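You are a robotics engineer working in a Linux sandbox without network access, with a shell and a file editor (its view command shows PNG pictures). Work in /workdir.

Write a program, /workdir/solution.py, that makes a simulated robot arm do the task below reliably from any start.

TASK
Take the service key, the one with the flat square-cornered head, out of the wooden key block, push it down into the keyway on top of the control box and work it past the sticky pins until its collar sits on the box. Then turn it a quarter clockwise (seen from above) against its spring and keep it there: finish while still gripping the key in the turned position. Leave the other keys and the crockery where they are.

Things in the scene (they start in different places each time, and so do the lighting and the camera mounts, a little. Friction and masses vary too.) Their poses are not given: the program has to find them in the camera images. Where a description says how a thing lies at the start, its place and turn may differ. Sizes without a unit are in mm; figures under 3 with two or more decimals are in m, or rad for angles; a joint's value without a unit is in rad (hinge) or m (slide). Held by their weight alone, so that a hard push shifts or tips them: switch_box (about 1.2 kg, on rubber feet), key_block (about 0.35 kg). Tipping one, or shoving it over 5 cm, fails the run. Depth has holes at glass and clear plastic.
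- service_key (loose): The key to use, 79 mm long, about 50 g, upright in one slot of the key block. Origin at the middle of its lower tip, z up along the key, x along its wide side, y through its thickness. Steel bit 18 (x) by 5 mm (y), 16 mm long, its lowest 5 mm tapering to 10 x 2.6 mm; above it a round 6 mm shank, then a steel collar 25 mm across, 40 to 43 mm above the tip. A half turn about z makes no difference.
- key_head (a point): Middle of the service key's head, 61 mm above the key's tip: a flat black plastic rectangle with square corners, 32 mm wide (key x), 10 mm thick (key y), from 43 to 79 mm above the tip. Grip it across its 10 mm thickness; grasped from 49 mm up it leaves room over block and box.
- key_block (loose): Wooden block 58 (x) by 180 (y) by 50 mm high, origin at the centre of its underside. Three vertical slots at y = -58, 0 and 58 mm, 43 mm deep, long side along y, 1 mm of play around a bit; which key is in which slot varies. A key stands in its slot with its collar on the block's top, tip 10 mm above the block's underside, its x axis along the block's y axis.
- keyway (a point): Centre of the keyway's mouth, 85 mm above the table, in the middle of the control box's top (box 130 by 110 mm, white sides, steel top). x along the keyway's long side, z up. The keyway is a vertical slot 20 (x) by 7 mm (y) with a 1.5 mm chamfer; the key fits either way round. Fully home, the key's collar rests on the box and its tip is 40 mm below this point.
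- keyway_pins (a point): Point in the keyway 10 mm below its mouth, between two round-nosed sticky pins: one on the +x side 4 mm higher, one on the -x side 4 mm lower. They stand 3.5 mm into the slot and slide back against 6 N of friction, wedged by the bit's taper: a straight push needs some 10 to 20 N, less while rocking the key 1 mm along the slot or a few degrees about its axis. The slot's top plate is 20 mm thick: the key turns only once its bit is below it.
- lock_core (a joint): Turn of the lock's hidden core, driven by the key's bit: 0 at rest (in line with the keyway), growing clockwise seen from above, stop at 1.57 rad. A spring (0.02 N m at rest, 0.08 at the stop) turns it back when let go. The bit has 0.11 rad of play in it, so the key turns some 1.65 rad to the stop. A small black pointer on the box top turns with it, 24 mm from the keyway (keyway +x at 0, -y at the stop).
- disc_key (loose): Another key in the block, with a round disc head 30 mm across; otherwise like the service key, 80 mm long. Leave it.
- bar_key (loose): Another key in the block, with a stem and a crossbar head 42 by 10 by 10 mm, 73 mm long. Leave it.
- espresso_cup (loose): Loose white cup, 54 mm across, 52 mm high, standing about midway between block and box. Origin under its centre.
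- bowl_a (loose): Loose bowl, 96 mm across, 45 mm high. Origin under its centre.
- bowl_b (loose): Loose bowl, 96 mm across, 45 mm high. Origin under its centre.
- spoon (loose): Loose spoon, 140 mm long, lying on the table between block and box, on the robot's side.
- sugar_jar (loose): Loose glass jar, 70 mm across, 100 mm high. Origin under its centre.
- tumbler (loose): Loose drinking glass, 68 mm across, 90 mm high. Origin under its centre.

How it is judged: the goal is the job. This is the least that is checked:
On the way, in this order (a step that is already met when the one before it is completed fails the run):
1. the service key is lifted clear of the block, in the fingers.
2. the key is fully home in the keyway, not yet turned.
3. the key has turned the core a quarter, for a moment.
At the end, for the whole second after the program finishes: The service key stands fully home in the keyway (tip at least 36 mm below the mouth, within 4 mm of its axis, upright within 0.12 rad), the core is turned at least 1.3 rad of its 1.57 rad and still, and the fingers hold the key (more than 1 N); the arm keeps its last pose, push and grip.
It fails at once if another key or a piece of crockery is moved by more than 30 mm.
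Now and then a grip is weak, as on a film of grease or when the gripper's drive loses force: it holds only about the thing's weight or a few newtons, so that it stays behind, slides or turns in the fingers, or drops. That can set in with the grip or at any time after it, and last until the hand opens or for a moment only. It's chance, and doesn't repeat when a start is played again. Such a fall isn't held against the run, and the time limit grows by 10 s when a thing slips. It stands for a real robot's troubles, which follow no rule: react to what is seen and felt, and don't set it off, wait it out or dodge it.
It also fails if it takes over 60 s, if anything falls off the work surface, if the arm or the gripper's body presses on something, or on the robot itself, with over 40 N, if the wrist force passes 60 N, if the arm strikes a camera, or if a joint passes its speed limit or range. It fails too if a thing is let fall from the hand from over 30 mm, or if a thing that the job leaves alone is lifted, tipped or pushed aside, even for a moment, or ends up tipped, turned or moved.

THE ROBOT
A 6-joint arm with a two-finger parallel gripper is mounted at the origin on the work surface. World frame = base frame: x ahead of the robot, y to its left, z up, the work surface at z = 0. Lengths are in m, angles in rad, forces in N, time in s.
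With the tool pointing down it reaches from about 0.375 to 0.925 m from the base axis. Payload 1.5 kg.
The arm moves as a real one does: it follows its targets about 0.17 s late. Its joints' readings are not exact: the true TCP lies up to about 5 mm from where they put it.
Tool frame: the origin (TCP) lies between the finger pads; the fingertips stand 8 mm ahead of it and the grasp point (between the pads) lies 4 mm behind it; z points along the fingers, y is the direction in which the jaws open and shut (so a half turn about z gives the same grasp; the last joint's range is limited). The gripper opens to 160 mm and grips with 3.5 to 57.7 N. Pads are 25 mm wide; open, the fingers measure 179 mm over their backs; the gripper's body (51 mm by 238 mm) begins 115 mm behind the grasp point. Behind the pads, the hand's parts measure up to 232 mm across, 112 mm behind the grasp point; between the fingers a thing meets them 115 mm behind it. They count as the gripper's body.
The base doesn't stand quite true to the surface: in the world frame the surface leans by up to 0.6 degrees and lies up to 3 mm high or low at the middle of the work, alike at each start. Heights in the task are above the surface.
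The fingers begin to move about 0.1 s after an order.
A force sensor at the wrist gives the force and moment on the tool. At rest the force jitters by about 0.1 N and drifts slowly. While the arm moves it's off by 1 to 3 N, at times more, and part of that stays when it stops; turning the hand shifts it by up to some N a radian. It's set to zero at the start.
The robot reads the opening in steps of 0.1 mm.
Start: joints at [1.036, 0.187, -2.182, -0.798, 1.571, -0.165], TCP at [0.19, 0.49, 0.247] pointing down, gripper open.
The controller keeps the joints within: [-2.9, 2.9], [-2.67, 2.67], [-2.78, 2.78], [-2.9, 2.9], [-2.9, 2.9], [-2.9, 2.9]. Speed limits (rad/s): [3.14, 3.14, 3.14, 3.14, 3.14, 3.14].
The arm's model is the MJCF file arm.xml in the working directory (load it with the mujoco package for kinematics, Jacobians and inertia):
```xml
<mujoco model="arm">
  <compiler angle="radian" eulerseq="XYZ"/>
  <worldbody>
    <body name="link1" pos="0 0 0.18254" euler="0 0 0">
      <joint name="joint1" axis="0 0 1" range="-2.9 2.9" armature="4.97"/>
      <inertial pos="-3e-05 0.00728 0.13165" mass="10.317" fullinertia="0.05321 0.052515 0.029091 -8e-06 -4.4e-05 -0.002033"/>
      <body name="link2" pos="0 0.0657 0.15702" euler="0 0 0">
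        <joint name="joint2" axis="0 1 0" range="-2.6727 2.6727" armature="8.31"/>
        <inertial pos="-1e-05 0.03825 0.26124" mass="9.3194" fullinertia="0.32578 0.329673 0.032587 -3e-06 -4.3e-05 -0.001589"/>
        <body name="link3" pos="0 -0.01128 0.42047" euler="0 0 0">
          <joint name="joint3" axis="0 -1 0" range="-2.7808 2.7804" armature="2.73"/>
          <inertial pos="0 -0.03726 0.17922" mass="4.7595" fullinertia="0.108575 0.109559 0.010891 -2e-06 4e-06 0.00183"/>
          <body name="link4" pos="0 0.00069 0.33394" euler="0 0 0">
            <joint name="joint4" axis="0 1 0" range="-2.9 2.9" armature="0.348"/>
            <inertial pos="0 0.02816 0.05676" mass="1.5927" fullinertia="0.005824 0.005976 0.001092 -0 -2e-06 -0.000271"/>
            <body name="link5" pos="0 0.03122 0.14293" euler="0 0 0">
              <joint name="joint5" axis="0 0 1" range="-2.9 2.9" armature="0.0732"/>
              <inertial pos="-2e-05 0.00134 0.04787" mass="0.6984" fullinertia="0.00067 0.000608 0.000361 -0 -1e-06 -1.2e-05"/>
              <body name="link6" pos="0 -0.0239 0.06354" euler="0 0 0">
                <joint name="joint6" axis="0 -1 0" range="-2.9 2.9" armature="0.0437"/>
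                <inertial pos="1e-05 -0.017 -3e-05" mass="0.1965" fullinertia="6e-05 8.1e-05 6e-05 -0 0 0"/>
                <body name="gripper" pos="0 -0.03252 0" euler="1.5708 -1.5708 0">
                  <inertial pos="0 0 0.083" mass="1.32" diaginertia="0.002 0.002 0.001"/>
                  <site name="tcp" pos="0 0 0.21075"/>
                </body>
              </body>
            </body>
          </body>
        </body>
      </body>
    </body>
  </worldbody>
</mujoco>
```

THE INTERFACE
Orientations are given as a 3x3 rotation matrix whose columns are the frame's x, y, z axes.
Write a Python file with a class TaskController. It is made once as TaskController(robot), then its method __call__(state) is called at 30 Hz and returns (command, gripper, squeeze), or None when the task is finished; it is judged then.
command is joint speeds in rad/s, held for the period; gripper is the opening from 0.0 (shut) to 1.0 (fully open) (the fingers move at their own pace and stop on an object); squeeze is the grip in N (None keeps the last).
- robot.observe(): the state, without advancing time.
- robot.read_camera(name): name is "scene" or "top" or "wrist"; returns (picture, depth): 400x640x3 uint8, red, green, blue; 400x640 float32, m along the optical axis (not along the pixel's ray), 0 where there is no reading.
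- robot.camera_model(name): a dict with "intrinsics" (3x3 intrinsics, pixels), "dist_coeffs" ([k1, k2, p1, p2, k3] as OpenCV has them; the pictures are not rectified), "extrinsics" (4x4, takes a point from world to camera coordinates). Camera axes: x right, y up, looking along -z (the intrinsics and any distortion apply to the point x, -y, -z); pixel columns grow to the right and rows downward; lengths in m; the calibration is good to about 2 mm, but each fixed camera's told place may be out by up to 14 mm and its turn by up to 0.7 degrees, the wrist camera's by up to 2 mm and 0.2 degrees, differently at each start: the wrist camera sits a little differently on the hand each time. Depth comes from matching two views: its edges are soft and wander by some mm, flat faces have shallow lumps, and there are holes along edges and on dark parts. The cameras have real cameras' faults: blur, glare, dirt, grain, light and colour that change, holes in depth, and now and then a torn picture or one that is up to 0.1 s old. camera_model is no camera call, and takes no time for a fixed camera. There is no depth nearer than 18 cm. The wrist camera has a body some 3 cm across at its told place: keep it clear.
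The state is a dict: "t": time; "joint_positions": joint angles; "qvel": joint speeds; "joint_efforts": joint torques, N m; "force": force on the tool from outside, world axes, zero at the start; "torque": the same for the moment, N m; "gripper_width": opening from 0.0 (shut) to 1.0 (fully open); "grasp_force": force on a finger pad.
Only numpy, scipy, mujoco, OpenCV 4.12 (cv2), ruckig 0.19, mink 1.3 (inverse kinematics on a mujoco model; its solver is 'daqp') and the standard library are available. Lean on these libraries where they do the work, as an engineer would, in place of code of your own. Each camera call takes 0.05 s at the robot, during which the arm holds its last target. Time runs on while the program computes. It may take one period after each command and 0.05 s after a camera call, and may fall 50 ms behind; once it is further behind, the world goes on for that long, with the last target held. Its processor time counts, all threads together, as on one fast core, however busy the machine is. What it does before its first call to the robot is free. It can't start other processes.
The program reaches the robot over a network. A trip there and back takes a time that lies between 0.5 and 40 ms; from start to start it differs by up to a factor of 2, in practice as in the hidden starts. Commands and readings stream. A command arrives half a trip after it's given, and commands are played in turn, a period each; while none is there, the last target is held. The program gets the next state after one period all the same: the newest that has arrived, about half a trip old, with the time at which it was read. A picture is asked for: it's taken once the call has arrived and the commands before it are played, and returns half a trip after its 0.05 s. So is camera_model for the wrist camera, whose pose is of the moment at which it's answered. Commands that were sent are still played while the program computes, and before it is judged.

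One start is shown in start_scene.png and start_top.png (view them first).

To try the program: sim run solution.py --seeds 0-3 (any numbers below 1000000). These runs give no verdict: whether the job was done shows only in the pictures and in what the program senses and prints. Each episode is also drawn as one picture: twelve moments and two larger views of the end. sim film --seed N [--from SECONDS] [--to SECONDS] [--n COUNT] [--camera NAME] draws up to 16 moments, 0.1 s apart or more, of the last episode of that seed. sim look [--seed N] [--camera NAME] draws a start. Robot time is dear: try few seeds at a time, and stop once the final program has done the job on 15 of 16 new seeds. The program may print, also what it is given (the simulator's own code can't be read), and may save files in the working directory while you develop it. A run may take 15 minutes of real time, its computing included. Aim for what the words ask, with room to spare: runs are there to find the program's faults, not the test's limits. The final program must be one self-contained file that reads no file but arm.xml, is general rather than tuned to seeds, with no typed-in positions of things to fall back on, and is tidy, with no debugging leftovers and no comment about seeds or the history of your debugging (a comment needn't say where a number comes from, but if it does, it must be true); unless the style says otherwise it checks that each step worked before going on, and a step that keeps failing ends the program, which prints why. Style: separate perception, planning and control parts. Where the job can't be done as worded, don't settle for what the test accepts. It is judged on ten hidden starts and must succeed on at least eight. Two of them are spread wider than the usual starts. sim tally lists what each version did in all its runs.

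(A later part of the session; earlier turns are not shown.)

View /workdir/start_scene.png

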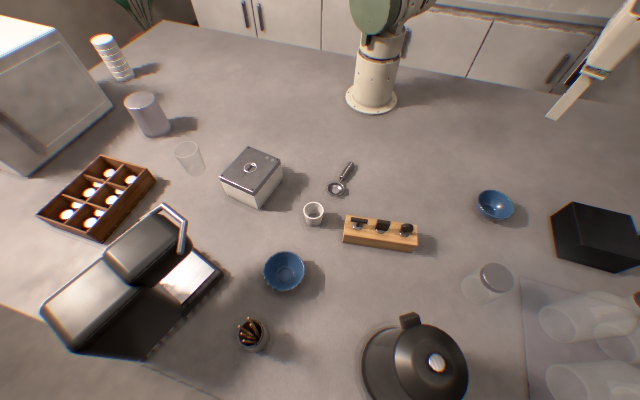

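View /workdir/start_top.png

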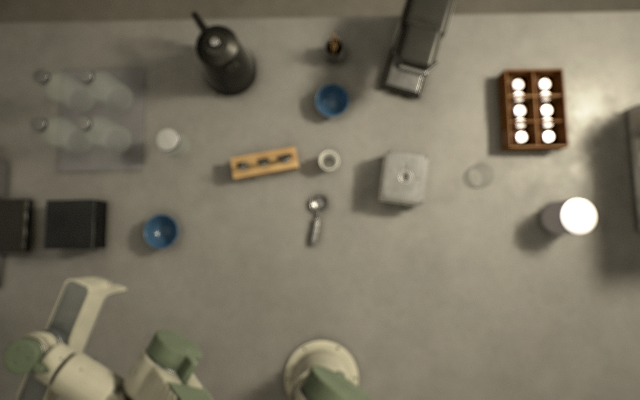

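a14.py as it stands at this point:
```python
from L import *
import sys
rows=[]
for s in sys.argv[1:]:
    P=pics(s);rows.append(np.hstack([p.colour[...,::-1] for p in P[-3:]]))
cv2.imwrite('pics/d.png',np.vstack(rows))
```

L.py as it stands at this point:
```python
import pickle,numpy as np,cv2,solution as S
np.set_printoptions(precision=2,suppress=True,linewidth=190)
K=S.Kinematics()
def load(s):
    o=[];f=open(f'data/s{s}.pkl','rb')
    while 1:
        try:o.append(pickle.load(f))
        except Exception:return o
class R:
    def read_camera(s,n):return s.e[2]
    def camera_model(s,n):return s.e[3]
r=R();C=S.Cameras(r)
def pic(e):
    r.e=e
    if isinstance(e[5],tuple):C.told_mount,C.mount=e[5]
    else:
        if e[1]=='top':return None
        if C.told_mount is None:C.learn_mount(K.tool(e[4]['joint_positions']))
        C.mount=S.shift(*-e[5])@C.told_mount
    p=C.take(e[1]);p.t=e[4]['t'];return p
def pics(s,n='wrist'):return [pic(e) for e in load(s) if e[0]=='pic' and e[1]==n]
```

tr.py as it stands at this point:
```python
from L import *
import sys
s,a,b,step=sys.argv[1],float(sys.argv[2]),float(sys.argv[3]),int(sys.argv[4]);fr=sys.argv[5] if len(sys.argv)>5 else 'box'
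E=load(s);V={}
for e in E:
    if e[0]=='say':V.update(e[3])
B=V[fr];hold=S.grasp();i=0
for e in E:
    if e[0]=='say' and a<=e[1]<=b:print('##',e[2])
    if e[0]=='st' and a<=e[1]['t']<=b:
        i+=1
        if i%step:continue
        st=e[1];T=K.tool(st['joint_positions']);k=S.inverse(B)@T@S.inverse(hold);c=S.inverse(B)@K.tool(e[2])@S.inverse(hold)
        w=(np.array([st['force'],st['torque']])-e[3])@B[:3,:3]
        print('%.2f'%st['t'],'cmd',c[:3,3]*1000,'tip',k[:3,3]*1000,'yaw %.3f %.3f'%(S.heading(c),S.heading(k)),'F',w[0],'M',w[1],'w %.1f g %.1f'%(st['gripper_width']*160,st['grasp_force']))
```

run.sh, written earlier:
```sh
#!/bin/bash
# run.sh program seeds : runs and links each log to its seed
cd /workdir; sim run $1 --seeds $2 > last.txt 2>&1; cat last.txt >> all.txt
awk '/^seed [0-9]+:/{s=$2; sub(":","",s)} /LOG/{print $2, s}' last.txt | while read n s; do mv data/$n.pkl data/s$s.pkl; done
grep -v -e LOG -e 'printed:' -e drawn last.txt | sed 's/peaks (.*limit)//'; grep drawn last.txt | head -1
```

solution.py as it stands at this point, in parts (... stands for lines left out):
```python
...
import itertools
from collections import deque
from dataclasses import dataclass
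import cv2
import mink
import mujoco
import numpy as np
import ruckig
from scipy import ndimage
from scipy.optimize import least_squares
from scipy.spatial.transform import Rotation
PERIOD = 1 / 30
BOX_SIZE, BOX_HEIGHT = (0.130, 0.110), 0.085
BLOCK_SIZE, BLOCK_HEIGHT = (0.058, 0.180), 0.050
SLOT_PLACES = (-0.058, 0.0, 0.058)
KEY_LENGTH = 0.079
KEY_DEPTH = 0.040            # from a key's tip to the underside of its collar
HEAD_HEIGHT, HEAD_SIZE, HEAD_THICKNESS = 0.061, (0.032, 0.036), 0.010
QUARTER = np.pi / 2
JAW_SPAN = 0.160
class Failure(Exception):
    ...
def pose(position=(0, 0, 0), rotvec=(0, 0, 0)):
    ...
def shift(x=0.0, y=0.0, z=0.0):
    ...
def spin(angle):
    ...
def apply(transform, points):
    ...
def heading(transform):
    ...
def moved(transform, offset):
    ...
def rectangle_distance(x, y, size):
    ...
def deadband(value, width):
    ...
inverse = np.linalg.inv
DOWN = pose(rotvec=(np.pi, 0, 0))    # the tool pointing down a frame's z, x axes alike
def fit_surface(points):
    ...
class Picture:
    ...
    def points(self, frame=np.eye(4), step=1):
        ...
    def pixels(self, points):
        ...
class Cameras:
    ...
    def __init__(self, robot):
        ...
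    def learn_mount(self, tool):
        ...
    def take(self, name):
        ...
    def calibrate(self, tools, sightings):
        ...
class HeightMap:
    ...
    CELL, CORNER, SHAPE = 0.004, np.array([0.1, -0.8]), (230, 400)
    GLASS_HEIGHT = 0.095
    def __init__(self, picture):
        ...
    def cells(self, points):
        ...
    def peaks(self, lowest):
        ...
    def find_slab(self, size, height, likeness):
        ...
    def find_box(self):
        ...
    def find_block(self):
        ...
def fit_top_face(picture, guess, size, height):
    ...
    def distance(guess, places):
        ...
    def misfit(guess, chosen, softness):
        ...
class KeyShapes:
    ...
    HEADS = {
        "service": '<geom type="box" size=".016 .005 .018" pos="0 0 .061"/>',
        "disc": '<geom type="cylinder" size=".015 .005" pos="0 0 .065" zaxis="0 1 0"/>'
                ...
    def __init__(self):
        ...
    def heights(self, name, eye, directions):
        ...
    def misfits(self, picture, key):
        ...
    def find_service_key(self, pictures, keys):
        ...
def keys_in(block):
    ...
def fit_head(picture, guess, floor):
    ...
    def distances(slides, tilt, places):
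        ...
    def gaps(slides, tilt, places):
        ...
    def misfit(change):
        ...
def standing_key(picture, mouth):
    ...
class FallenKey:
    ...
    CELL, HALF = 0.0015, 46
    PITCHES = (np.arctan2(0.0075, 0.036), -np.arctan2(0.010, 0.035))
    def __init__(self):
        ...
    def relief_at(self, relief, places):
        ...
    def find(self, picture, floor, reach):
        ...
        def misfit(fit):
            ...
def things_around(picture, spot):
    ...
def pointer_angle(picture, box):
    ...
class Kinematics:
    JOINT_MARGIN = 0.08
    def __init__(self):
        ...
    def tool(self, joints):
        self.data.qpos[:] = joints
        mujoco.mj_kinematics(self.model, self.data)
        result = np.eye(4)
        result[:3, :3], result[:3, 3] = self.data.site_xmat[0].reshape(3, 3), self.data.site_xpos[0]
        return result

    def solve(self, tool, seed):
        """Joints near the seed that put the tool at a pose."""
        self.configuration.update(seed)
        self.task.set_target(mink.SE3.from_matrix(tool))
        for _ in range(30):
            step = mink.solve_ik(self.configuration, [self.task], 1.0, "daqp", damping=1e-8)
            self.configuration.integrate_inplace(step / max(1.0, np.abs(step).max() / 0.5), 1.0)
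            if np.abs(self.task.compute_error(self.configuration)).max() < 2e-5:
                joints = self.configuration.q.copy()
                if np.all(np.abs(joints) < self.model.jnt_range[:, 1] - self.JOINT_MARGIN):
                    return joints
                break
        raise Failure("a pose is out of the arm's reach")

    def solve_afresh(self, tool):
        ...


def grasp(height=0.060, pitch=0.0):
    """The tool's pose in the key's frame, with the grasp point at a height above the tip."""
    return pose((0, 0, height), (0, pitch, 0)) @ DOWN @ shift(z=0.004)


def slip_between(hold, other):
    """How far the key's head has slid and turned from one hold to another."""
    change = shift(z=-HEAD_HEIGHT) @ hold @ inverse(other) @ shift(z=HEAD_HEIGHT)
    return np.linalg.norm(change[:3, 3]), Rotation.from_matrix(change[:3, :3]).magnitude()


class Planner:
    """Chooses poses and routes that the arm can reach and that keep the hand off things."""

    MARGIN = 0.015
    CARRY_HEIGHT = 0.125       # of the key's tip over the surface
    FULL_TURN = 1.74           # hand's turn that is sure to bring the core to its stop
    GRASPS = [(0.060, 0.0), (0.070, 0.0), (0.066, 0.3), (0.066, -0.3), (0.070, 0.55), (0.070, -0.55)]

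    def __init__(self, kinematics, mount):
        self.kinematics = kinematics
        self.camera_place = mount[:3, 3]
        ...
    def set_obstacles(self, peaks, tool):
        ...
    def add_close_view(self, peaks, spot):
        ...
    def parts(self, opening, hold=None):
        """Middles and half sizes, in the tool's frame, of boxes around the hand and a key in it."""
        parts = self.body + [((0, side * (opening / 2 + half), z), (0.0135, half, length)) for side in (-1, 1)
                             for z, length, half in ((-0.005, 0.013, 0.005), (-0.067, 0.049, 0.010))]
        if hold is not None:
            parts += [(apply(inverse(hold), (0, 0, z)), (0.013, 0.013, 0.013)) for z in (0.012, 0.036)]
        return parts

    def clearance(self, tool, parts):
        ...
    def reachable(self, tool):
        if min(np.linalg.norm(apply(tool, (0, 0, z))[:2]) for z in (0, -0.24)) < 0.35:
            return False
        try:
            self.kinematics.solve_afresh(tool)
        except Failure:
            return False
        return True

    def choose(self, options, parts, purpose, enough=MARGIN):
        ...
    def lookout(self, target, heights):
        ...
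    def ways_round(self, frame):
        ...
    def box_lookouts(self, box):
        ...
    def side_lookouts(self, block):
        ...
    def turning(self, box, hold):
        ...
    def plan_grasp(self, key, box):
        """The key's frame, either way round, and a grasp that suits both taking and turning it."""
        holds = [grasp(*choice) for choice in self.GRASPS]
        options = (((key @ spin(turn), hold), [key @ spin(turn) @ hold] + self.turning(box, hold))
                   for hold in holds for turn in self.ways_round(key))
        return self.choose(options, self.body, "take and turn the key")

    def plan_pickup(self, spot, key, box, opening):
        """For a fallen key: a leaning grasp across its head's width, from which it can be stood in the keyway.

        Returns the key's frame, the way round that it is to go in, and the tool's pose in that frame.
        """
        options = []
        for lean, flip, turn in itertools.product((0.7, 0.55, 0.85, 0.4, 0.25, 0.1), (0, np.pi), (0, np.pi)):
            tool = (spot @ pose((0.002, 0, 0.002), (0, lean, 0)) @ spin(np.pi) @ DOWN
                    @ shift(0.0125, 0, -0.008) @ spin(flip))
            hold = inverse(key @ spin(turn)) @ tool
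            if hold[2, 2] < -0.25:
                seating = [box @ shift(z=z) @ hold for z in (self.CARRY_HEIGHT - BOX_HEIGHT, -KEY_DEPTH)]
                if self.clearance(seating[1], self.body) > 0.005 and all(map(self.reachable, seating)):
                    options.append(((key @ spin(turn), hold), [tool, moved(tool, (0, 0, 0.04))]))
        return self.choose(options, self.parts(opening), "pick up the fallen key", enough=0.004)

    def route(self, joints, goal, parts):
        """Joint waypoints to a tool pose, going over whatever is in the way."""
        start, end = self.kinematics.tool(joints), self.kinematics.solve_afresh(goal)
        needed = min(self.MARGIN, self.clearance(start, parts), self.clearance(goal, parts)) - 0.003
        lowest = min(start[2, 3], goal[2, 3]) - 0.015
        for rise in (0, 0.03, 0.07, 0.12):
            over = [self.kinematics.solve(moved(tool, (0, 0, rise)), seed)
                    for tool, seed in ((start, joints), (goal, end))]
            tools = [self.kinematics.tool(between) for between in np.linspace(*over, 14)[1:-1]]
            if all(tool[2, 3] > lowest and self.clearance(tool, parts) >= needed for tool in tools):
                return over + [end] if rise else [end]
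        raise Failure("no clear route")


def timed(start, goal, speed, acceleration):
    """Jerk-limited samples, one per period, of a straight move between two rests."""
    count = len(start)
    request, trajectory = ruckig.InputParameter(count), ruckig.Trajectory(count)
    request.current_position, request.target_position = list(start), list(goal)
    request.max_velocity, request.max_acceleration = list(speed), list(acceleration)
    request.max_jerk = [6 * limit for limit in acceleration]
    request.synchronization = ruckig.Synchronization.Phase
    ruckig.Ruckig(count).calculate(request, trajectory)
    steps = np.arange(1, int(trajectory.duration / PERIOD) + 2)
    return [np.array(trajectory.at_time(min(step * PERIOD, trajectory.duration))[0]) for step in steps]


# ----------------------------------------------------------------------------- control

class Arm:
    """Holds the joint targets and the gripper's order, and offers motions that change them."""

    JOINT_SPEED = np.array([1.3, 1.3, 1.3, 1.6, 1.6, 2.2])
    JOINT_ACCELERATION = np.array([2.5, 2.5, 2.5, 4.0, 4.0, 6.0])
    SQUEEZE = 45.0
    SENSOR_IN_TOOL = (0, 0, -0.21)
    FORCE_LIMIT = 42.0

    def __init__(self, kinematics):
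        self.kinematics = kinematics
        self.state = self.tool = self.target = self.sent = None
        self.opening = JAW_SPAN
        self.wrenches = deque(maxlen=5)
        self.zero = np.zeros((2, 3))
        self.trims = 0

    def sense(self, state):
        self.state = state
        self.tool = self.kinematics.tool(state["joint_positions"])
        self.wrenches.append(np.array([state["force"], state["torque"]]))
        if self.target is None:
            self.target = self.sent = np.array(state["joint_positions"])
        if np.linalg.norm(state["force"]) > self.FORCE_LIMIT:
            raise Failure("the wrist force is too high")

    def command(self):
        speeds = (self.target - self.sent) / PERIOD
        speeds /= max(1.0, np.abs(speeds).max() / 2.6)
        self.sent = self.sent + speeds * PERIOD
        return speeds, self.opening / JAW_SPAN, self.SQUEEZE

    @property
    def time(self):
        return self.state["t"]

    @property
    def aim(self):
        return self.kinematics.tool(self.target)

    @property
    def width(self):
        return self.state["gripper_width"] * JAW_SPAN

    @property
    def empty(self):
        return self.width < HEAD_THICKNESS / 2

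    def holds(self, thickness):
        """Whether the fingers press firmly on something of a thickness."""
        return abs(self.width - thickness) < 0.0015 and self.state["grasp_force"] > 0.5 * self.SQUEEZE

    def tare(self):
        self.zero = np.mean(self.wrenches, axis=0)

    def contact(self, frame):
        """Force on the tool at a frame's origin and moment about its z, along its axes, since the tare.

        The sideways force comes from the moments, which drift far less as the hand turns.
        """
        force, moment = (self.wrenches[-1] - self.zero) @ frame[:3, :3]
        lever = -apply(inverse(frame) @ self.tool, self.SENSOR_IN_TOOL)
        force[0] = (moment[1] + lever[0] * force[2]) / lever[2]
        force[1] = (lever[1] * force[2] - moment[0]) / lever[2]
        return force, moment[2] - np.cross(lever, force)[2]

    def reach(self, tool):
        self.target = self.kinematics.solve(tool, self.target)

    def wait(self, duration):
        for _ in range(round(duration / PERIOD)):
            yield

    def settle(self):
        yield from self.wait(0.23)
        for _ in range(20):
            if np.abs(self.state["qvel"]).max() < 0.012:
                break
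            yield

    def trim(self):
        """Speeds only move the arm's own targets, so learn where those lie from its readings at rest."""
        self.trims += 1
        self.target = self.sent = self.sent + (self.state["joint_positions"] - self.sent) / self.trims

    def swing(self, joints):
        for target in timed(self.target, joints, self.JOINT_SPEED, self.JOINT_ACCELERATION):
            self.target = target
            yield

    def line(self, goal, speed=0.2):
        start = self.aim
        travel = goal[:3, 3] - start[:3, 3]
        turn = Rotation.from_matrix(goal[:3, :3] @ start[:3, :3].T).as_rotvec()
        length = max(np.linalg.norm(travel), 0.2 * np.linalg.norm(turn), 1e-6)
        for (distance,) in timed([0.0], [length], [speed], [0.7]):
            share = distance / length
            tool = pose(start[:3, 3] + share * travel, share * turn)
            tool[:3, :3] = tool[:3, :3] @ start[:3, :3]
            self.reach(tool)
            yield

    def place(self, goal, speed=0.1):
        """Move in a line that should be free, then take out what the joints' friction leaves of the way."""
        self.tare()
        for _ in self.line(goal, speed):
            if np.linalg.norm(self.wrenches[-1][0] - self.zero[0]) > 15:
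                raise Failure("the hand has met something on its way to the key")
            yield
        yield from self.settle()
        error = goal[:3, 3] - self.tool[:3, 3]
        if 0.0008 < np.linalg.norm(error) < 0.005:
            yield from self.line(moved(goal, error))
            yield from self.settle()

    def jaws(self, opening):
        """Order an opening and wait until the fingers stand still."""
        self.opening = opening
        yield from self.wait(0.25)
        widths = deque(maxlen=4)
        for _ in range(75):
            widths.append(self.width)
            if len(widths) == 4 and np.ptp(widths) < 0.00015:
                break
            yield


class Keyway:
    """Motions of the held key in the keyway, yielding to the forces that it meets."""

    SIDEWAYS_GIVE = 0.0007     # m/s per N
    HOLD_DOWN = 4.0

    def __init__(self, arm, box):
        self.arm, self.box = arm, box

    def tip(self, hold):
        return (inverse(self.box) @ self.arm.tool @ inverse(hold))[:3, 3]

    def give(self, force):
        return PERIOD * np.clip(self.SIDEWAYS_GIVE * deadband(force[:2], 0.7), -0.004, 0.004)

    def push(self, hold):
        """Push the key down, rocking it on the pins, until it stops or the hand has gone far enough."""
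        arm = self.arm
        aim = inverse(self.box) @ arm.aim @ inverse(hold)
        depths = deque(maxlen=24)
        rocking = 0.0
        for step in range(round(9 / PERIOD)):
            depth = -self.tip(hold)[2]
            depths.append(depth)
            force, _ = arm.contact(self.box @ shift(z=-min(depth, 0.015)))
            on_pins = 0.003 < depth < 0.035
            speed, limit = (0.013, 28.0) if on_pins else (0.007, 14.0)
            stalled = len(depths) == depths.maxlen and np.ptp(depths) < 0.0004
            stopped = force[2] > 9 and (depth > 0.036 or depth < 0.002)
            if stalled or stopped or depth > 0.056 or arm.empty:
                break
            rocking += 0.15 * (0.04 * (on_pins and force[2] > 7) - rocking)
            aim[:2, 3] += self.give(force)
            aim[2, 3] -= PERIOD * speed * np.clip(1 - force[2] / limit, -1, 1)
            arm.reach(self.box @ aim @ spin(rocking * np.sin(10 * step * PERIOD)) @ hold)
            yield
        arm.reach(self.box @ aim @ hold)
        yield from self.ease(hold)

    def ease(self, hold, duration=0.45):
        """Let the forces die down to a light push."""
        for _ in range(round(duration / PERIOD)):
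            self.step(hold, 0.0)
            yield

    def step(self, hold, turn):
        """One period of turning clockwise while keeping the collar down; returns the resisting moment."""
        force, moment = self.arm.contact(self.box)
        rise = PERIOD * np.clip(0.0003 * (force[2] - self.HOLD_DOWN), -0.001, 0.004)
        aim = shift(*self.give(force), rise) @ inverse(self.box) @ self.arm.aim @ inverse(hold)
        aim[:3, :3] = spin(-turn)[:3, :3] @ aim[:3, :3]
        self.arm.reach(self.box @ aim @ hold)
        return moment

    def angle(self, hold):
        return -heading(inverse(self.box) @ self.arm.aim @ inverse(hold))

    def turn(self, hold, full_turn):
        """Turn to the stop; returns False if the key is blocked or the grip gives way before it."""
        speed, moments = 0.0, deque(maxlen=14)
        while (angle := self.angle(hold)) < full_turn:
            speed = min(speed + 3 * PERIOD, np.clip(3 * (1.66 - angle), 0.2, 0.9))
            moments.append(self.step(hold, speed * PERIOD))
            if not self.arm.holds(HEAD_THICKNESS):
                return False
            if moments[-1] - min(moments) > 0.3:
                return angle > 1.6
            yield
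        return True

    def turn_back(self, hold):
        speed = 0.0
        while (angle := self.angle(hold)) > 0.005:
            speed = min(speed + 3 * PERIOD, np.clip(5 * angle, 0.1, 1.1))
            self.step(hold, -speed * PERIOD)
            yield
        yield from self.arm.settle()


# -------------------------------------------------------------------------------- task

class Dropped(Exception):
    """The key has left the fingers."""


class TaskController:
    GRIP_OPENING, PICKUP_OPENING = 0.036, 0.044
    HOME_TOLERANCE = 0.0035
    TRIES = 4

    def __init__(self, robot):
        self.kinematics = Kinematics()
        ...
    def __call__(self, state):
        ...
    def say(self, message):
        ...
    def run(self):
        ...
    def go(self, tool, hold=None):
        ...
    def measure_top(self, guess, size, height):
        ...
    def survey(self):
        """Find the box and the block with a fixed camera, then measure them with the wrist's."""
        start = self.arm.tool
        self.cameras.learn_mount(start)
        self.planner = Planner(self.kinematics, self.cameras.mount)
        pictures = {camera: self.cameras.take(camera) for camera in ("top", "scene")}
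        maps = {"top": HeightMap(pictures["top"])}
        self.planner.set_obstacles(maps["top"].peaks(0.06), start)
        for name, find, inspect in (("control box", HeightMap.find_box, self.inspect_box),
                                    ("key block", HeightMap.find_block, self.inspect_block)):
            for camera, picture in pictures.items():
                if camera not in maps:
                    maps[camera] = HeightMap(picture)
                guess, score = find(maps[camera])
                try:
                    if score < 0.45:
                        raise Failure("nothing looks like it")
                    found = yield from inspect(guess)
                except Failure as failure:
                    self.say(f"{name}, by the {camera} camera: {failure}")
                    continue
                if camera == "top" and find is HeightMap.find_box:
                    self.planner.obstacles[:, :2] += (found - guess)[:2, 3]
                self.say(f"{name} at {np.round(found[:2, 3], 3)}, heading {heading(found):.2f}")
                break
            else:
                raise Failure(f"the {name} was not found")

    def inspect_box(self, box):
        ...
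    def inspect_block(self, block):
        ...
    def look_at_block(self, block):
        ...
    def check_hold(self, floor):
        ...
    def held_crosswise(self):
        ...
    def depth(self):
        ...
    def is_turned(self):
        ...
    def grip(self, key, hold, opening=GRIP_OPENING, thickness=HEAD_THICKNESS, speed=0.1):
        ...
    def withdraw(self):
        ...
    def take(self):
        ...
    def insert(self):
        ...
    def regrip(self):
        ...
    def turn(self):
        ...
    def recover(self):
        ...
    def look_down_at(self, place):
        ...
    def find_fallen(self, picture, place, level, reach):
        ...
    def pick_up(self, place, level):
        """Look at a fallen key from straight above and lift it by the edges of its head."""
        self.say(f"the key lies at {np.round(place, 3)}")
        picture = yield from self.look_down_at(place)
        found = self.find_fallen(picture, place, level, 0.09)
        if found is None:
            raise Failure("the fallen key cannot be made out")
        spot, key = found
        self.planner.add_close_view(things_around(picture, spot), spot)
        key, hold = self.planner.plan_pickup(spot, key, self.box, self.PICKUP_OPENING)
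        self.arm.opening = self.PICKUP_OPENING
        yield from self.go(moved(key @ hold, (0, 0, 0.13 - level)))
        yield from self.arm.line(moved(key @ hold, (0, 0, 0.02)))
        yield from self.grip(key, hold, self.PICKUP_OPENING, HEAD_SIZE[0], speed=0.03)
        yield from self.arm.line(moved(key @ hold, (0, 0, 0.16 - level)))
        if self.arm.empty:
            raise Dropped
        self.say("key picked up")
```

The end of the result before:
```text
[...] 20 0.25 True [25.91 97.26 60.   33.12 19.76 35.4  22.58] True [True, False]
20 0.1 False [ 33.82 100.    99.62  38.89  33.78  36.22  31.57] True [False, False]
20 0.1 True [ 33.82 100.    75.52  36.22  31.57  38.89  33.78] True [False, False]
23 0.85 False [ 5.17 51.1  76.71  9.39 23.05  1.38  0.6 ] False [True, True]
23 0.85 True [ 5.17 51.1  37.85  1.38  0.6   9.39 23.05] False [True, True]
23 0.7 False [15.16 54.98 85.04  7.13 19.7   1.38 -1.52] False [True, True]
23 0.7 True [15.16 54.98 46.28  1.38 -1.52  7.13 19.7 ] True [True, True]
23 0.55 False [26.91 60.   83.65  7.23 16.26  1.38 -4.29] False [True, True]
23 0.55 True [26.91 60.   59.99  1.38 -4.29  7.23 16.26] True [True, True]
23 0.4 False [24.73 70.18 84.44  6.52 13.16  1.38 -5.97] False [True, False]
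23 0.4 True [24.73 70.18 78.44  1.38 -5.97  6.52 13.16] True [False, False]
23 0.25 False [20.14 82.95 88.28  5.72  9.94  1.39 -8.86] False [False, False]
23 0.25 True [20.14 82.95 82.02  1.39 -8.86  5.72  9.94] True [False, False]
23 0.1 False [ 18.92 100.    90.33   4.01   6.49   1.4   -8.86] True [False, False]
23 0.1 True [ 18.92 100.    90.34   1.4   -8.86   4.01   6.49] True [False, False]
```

```bash
cd /workdir; python - <<'E'
s=open('solution.py').read()
def rep(a,b):
    global s
    assert s.count(a)==1,a
    s=s.replace(a,b)
rep('''    def solve(self, tool, seed):''','''    def wrist_height(self, joints):
        """Height of the lowest of the wrist's three joints."""
        self.tool(joints)
        return self.data.xanchor[3:, 2].min()

    def solve(self, tool, seed):''')
rep('''            self.kinematics.solve_afresh(tool)
        except Failure:
            return False
        return True
''','''            return self.kinematics.wrist_height(self.kinematics.solve_afresh(tool)) > self.LOWEST_WRIST
        except Failure:
            return False
''')
rep("    MARGIN = 0.015\n","    MARGIN = 0.015\n    LOWEST_WRIST = 0.17        # keeps the wrist's links above the crockery\n")
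i=s.index("        lowest = min(start[2, 3]");j=s.index('        raise Failure("no clear route")')
s=s[:i]+'''        lowest = min(start[2, 3], goal[2, 3], 0.11) - 0.015

        def is_clear(between):
            tool = self.kinematics.tool(between)
            return (tool[2, 3] > lowest and self.clearance(tool, parts) >= needed
                    and self.kinematics.wrist_height(between) > self.LOWEST_WRIST - 0.01)

        for rise, level in itertools.product((0, 0.03, 0.07, 0.12), (False, True)):
            try:
                over = [self.kinematics.solve(moved(tool, (0, 0, rise)), seed)
                        for tool, seed in ((start, joints), (goal, end))]
                if level:     # a swing of the joints can sag, so lift its middle to the height of its ends
                    seed = np.mean(over, axis=0)
                    middle = self.kinematics.tool(seed)
                    middle[2, 3] = max(start[2, 3], goal[2, 3]) + rise + 0.02
                    over.insert(1, self.kinematics.solve(middle, seed))
            except Failure:
                continue
            if all(is_clear(between) for leg in itertools.pairwise(over) for between in np.linspace(*leg, 12)[1:]):
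                return over + [end] if rise else over[1:]
'''+s[j:]
open('solution.py','w').write(s)
E
echo '[["key taken",0.6,0.25,13]]' > fault.json; ./run.sh fault.py 21;  echo '[["key taken",0.3,0.25,13],["key taken",0.45,0.25,13]]' > fault.json; ./run.sh fault.py 24-26
```

```text
seed 21: ran (20.24 s, 1.1 s of it while the program computed)
  : {'wrist_N': 2.3, 'joint_speed': 0.7}
      3.7 s  control box at [0.543 0.296], heading -0.29
       FAULT ['key taken', 0.6, 0.25, 13]
      7.9 s  service key in slot 3, fitting 4.1 times as well as elsewhere
      7.9 s  key block at [ 0.62  -0.253], heading -0.23
       plan h 0.056 pitch 0.00 room 0.027 0.100
     12.8 s  key taken
     14.8 s  the key has left the fingers
     17.4 s  the key lies at [0.617 0.129]
     18.7 s  giving up: the hand has no room to pick up the fallen key
1 run
seed 21 drawn, picture: /workdir/pics/film_36_21.png
seed 24: ran (20.99 s, 1.41 s of it while the program computed)
  : {'wrist_N': 2.59, 'joint_speed': 0.69}
      4.5 s  control box at [ 0.607 -0.24 ], heading 0.00
       FAULT ['key taken', 0.45, 0.25, 13]
      8.0 s  service key in slot 3, fitting 4.9 times as well as elsewhere
      8.0 s  key block at [0.435 0.234], heading -0.25
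       plan h 0.056 pitch 0.00 room 0.074 0.036
     13.3 s  key taken
     14.9 s  the key has left the fingers
     17.6 s  the key lies at [0.668 0.068]
     19.4 s  giving up: the hand has no room to pick up the fallen key
seed 25: ran (22.42 s, 1.12 s of it while the program computed)
  : {'wrist_N': 2.2, 'joint_speed': 0.69}
      4.1 s  control box at [0.608 0.052], heading -0.09
       FAULT ['key taken', 0.3, 0.25, 13]
      7.7 s  service key in slot 2, fitting 3.7 times as well as elsewhere
      7.7 s  key block at [ 0.488 -0.274], heading 0.17
       plan h 0.056 pitch 0.00 room 0.100 0.100
     11.5 s  the key is not held firmly: setting it down to grip it again
     15.4 s  key taken
     16.8 s  the key has left the fingers
     19.3 s  the key lies at [ 0.645 -0.183]
     20.8 s  giving up: the hand has no room to pick up the fallen key
seed 26: ran (22.09 s, 2.13 s of it while the program computed)
  : {'wrist_N': 2.53, 'joint_speed': 0.69}
      4.0 s  control box at [0.672 0.197], heading 0.15
       FAULT ['key taken', 0.45, 0.25, 13]
      7.8 s  service key in slot 2, fitting 4.2 times as well as elsewhere
      7.8 s  key block at [ 0.606 -0.078], heading -0.20
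       plan h 0.056 pitch 0.00 room 0.082 0.017
     12.8 s  key taken
     14.5 s  the key has left the fingers
     20.4 s  giving up: the fallen key is nowhere to be seen lying free
3 run
seed 24 drawn, picture: /workdir/pics/film_39_24.png
```

```bash
cd /workdir; python a14.py 21 24 25 26; cat > a15.py <<'E'
from L import *
import sys
for s in sys.argv[1:]:
    E=load(s);V={}
    for e in E:
        if e[0]=='say':V.update(e[3])
    st=[e for e in E if e[0]=='st'];P=pics(s);pl=S.Planner(K,C.mount);pl.set_obstacles(S.HeightMap(pics(s,'top')[0]).peaks(.06),K.tool(st[0][2]))
    B=V['box']
    p=P[-1];F=S.FallenKey();f=F.find(p,S.fit_surface(p.points(step=5)[0])@S.shift(*p.tool[:2,3]),.15);spot,key=f;pl.add_close_view(S.things_around(p,spot),spot)
    def wh(t):
        try:return round(K.wrist_height(K.solve_afresh(t)),2)
        except S.Failure:return -1
    print(s,S.heading(spot),key[2,2])
    for lean in(1,.85,.7,.55,.4,.1):
      for flip in(0,np.pi):
        tool=spot@S.pose((.002,0,.002),(0,lean,0))@S.spin(np.pi)@S.DOWN@S.shift(.0125,0,-.008)@S.spin(flip)
        H=[B@S.shift(z=-.04)@S.inverse(key@S.spin(t))@tool for t in(0,np.pi)]
        print(s,lean,flip>0,round(pl.clearance(tool,pl.parts(.044))*1000),wh(tool),[(float(wh(h)),round(pl.clearance(h,pl.body)*1000)) for h in H])
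E
python a15.py 21 24 25; python tr.py 25 10 11.6 3 block | cut -c1-200
```

View /workdir/pics/d.png

```text
21 1.236625722156914 -0.20798027785361387
21 1 False -23 0.15 [(0.28, 44), (0.23, 89)]
21 1 True -23 0.15 [(0.28, 57), (0.23, 89)]
21 0.85 False -16 0.18 [(0.25, 28), (0.19, 78)]
21 0.85 True -16 0.18 [(0.25, 28), (0.19, 84)]
21 0.7 False -5 0.2 [(0.22, -11), (0.15, 41)]
21 0.7 True -5 0.2 [(0.22, -11), (0.15, 80)]
21 0.55 False 6 0.22 [(0.18, -17), (0.09, 41)]
21 0.55 True 6 0.22 [(-1.0, -17), (0.09, 41)]
21 0.4 False 26 0.24 [(-1.0, -21), (-1.0, -2)]
21 0.4 True 26 0.24 [(-1.0, -21), (-1.0, -2)]
21 0.1 False 53 0.25 [(-1.0, -26), (-1.0, -17)]
21 0.1 True 53 0.25 [(-1.0, -26), (-1.0, -17)]
24 -0.8058452012897408 -0.19979442727461152
24 1 False -9 0.15 [(0.25, 42), (0.28, 44)]
24 1 True -9 0.15 [(0.25, 42), (0.28, 44)]
24 0.85 False -10 0.18 [(0.22, 35), (0.25, 42)]
24 0.85 True -10 0.18 [(0.22, 44), (0.25, 44)]
24 0.7 False -10 0.2 [(0.18, 9), (0.22, 27)]
24 0.7 True -10 0.2 [(0.18, 41), (0.22, 31)]
24 0.55 False -6 0.22 [(0.13, -5), (0.19, 17)]
24 0.55 True -6 0.22 [(0.13, 20), (-1.0, 17)]
24 0.4 False -7 0.24 [(0.05, -5), (0.15, 5)]
24 0.4 True -7 0.24 [(0.05, 8), (-1.0, 5)]
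24 0.1 False -9 0.25 [(-1.0, -33), (-1.0, -26)]
24 0.1 True -9 0.25 [(-1.0, -33), (-1.0, -26)]
25 2.5033249443039955 -0.21045010787187288
25 1 False -10 -0.01 [(0.28, 44), (0.28, 61)]
25 1 True -10 -1 [(0.28, 44), (0.28, 61)]
25 0.85 False -9 0.04 [(0.25, 42), (0.25, 46)]
25 0.85 True -9 -1 [(0.25, 42), (0.25, 46)]
25 0.7 False -10 0.09 [(0.22, 40), (0.22, 30)]
25 0.7 True -10 -1 [(0.22, 40), (0.22, 30)]
25 0.55 False -9 0.14 [(0.18, 35), (0.18, 12)]
25 0.55 True -9 -1 [(0.18, 35), (0.18, 12)]
25 0.4 False -8 0.18 [(0.15, 11), (0.15, -6)]
25 0.4 True -8 -1 [(0.15, 11), (0.15, -6)]
25 0.1 False 1 0.26 [(-1.0, 9), (0.07, -12)]
25 0.1 True 1 -1 [(-1.0, 9), (-1.0, -12)]
10.07 cmd [  0.07   0.65 -40.67] tip [  0.11  -0.82 -39.35] yaw -1.571 -1.572 F [ 0.    0.24 -0.14] M [ 0.01 -0.01  0.01] w 36.0 g 0.0
10.17 cmd [  0.07   0.65 -40.67] tip [ -0.25  -0.46 -40.04] yaw -1.571 -1.572 F [ 0.14 -0.05 -0.41] M [ 0.01  0.   -0.  ] w 36.0 g 0.0
10.27 cmd [  0.07   0.65 -40.67] tip [ -0.56  -0.17 -40.56] yaw -1.571 -1.572 F [-0.1   0.19 -0.18] M [ 0. -0. -0.] w 36.0 g 0.0
10.37 cmd [  0.07   0.65 -40.67] tip [ -0.53  -0.18 -40.64] yaw -1.571 -1.572 F [ 0.1  -0.03  0.15] M [ 0.   -0.01 -0.  ] w 36.0 g 0.0
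10.47 cmd [  0.07   0.65 -40.67] tip [ -0.51  -0.18 -40.65] yaw -1.571 -1.572 F [-0.11  0.03  0.17] M [ 0.   -0.02 -0.  ] w 34.5 g 0.0
10.57 cmd [  0.07   0.65 -40.67] tip [ -0.48  -0.08 -40.68] yaw -1.571 -1.572 F [-0.14 -0.23 -0.03] M [-0.02 -0.02  0.  ] w 18.8 g 0.0
10.67 cmd [  0.07   0.65 -40.67] tip [ -0.36   0.01 -40.67] yaw -1.571 -1.572 F [-0.26 -0.17  0.3 ] M [-0.04  0.01 -0.01] w 9.8 g 45.0
10.77 cmd [  0.07   0.64 -40.46] tip [ -0.32   0.1  -40.69] yaw -1.571 -1.572 F [-0.3  -0.17  0.28] M [-0.04  0.03  0.  ] w 9.8 g 45.0
10.87 cmd [  0.06   0.54 -37.49] tip [ -0.27   0.16 -40.69] yaw -1.571 -1.572 F [-0.13 -0.22  0.27] M [-0.04  0.02 -0.  ] w 9.9 g 9.6
10.97 cmd [  0.03   0.31 -30.93] tip [ -0.5    0.49 -40.61] yaw -1.571 -1.572 F [ 0.    0.01 -0.61] M [-0.01 -0.02 -0.  ] w 9.9 g 7.8
11.07 cmd [  0.01   0.09 -24.6 ] tip [ -1.13   1.17 -37.73] yaw -1.571 -1.572 F [ 0.11  0.07 -1.54] M [ 0.02 -0.02  0.01] w 9.9 g 7.8
11.17 cmd [  0.     0.   -22.12] tip [ -0.58   0.5  -30.89] yaw -1.571 -1.572 F [0.2  0.08 0.08] M [-0.02 -0.02 -0.  ] w 9.9 g 7.8
11.27 cmd [ -0.   0. -22.] tip [ -0.08  -0.03 -24.76] yaw -1.571 -1.571 F [-0.25  0.09  0.16] M [-0.   -0.02 -0.01] w 9.9 g 7.8
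11.37 cmd [ -0.   0. -22.] tip [  0.08  -0.25 -22.28] yaw -1.571 -1.571 F [ 0.28 -0.04  0.11] M [ 0.   -0.    0.01] w 9.9 g 7.8
11.47 cmd [ -0.   0. -22.] tip [ -0.32   0.17 -22.4 ] yaw -1.571 -1.571 F [-0.32  0.21 -0.29] M [ 0.  0. -0.] w 9.9 g 7.8
## the key is not held firmly: setting it down to grip it again
```

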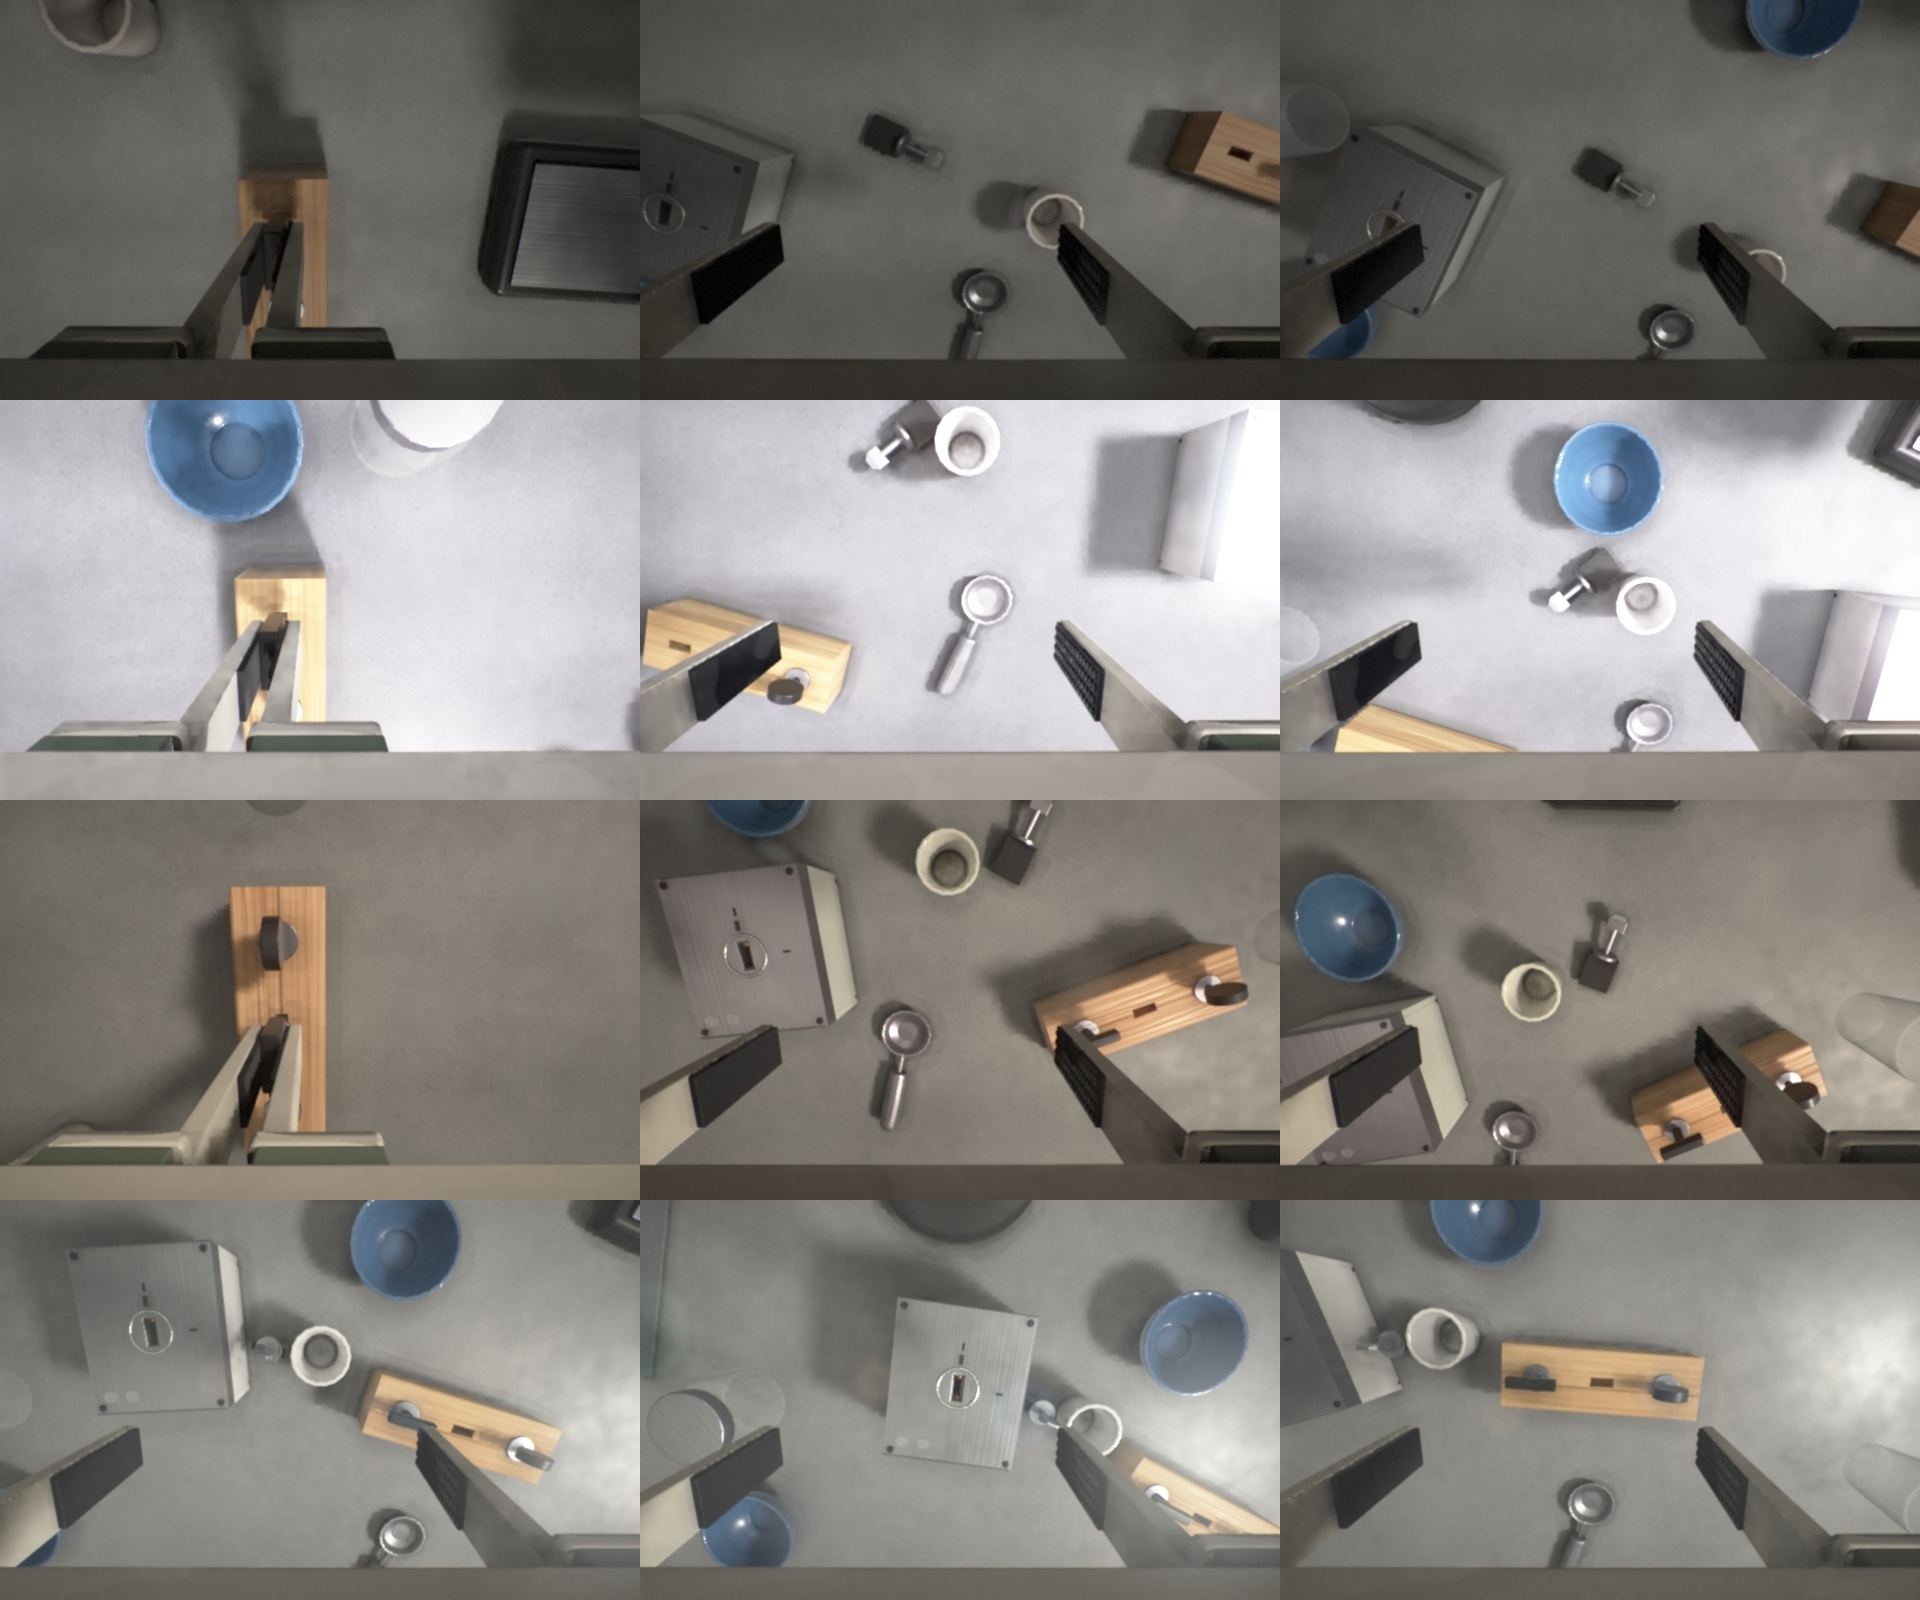

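```bash
cd /workdir; python - <<'E'
s=open('solution.py').read()
def rep(a,b):
    global s
    assert s.count(a)==1,a
    s=s.replace(a,b)
def between(a,b,new):
    global s
    i=s.index(a);j=s.index(b,i) if b else len(s)
    s=s[:i]+new+s[j:]
rep('''        parts = self.body + [((0, side * (opening / 2 + half), z), (0.0135, half, length)) for side in (-1, 1)
                             for z, length, half in ((-0.005, 0.013, 0.005), (-0.067, 0.049, 0.010))]''',
'''        fingers = ((-0.005, (0.0135, 0.005, 0.013)), (-0.04, (0.016, 0.005, 0.022)), (-0.089, (0.02, 0.005, 0.027)))
        parts = self.body + [((0, side * (opening / 2 + 0.005), z), half) for side in (-1, 1) for z, half in fingers]''')
rep('''def slip_between(''','''def edge_grasp(lean, flip):
    """The tool's pose over the spot under a fallen key's head, leaning away from the tip, just off the floor."""
    return pose((0.002, 0, 0.002), (0, lean, 0)) @ spin(np.pi) @ DOWN @ shift(0.0125, 0, -0.008) @ spin(flip)


def slip_between(''')
between("    def plan_pickup(","    def route(",'''    def plan_pickup(self, spot, key, box, opening):
        """How to get a fallen key into a grasp from which it can be stood in the keyway.

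        Returns the key's frame and the tool's pose in it for each grasp.  If the hand cannot lean
        far enough where the key lies, that is followed by the same for a clear place to lay it first.
        """
        parts, lying = self.parts(opening), inverse(spot) @ key
        seatable = []
        for lean, flip, turn in itertools.product((0.85, 0.7, 0.55), (0, np.pi), (0, np.pi)):
            hold = inverse(lying @ spin(turn)) @ edge_grasp(lean, flip)
            seating = [box @ shift(z=z) @ hold for z in (self.CARRY_HEIGHT - BOX_HEIGHT, -KEY_DEPTH)]
            if self.clearance(seating[1], self.body) > 0.01 and all(map(self.reachable, seating)):
                seatable.append((spin(turn), hold, flip))
        try:
            return self.choose((([(key @ turn, hold)], [key @ turn @ hold]) for turn, hold, _ in seatable),
                               parts, "pick up the fallen key", enough=0.004)
        except Failure:
            pass
        flips = sorted({flip for *_, flip in seatable})
        firsts = [(inverse(lying) @ edge_grasp(lean, flip), flip)
                  for lean in (0.3, 0.1, -0.15, -0.4) for flip in flips]
        first, first_flip = self.choose(((choice, [key @ choice[0]]) for choice in firsts),
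                                        parts, "pick up the fallen key", enough=0.004)
        floor = spot if spot[2, 3] < BOX_HEIGHT / 2 else box @ shift(z=-BOX_HEIGHT)
        places = [spin(azimuth) @ shift(radius) for radius in (0.42, 0.48, 0.54) for azimuth in np.arange(-0.9, 1, 0.15)]
        places = [floor @ shift(*apply(inverse(floor), place[:3, 3])[:2]) for place in places]
        places.sort(key=lambda place: -self.clearance(place, [((0, 0, 0), (0, 0, 0))]))
        laid = [place @ spin(angle) @ lying for place in places[:8]
                for angle in np.radians([0, 45, -45, 90, -90, 135, -135, 180])]
        options = (([(key, first), (there, first), (there @ turn, hold)], [there @ first, there @ turn @ hold])
                   for there in laid for turn, hold, flip in seatable if flip == first_flip)
        return self.choose(options, parts, "lay the fallen key in a better place")

''')
between("        key, hold = self.planner.plan_pickup",None,'''        (key, hold), *relay = self.planner.plan_pickup(spot, key, self.box, self.PICKUP_OPENING)
        self.arm.opening = self.PICKUP_OPENING
        yield from self.go(moved(key @ hold, (0, 0, 0.13 - level)))
        yield from self.arm.line(moved(key @ hold, (0, 0, 0.012)), 0.25)
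        yield from self.lift_fallen(key, hold, 0.13 - level)
        if relay:
            self.say("laying the key in a clear place")
            (laid, _), (key, leaning) = relay
            yield from self.go(moved(laid @ hold, (0, 0, 0.13)), hold)
            if self.arm.empty:
                raise Dropped
            yield from self.arm.line(moved(laid @ hold, (0, 0, 0.002)), 0.25)
            yield from self.arm.wait(0.1)
            yield from self.arm.jaws(self.PICKUP_OPENING)
            yield from self.arm.line(moved(key @ leaning, (0, 0, 0.01)))
            yield from self.lift_fallen(key, leaning, 0.15)
        self.say("key picked up")

    def lift_fallen(self, key, hold, height):
        yield from self.grip(key, hold, self.PICKUP_OPENING, HEAD_SIZE[0], speed=0.03)
        yield from self.arm.line(moved(key @ hold, (0, 0, height)), 0.25)
        if self.arm.empty:
            raise Dropped
''')
rep("0.036, 0.044","0.036, 0.041")
rep('peaks(0.06), start)','peaks(0.009), start)')
open('solution.py','w').write(s)
E
cat > a16.py <<'E'
from L import *
import sys,time
F=S.FallenKey()
for s in sys.argv[1:]:
    E=load(s);V={}
    for e in E:
        if e[0]=='say':V.update(e[3])
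    st=[e for e in E if e[0]=='st'];P=pics(s);pl=S.Planner(K,C.mount);pl.set_obstacles(S.HeightMap(pics(s,'top')[0]).peaks(.009),K.tool(st[0][2]))
    B=V['box']
    p=P[-1];f=F.find(p,S.fit_surface(p.points(step=5)[0])@S.shift(*p.tool[:2,3]),.15);spot,key=f;pl.add_close_view(S.things_around(p,spot),spot)
    t=time.process_time()
    try:
        o=pl.plan_pickup(spot,key,B,.041);print(s,len(pl.obstacles),[(k[:3,3],K.solve_afresh(k@h)) for k,h in o])
    except S.Failure as e:print(s,e)
    print(time.process_time()-t)
    t=time.process_time();pl.route(st[0][2],K.tool(st[80][2]),pl.parts(.16));print('route',time.process_time()-t)
E
python a16.py 20 21 23 24 25
```

```text
20 21701 [(array([ 0.57, -0.16,  0.02]), array([-0.61,  0.84, -1.96, -1.07,  1.82, -2.16])), (array([0.22, 0.37, 0.02]), array([ 0.52,  0.94, -2.63, -1.93,  1.86, -1.81])), (array([0.22, 0.37, 0.02]), array([ 0.23,  0.83, -2.5 , -1.25,  2.28, -2.28]))]
0.3229783590000004
route 0.09106463499999995
21 21917 [(array([0.6 , 0.07, 0.02]), array([ 0.17,  0.88, -1.85, -1.01,  1.3 ,  2.1 ])), (array([0.29, 0.28, 0.02]), array([ 0.85,  0.84, -2.51, -1.66,  1.29,  1.99])), (array([0.29, 0.28, 0.02]), array([ 1.08,  0.79, -2.16, -0.79,  0.92,  2.41]))]
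0.2697052239999995
route 0.10914660500000029
23 25926 [(array([0.64, 0.  , 0.02]), array([-0.03,  1.22, -0.75,  0.28,  1.39, -0.22]))]
0.09960483700000022
route 0.10539876600000042
24 22447 [(array([0.62, 0.11, 0.02]), array([ 0.11,  1.1 , -1.97, -1.76,  1.25, -2.26])), (array([0.22, 0.37, 0.02]), array([ 0.97,  0.96, -2.51, -1.81,  1.18, -1.35])), (array([0.22, 0.37, 0.02]), array([ 0.3 ,  0.87, -2.55, -1.49,  2.18, -2.15]))]
0.34624038400000057
route 0.09266934900000035
25 23079 [(array([ 0.69, -0.22,  0.02]), array([-0.42,  0.93, -1.68, -0.89,  1.6 ,  0.22])), (array([0.31, 0.29, 0.02]), array([ 0.58,  0.93, -2.6 , -1.91,  1.7 ,  1.21])), (array([0.31, 0.29, 0.02]), array([ 1.16,  1.02, -2.44, -1.63,  0.74,  1.92]))]
0.45220373999999985
route 0.13816216899999922
```

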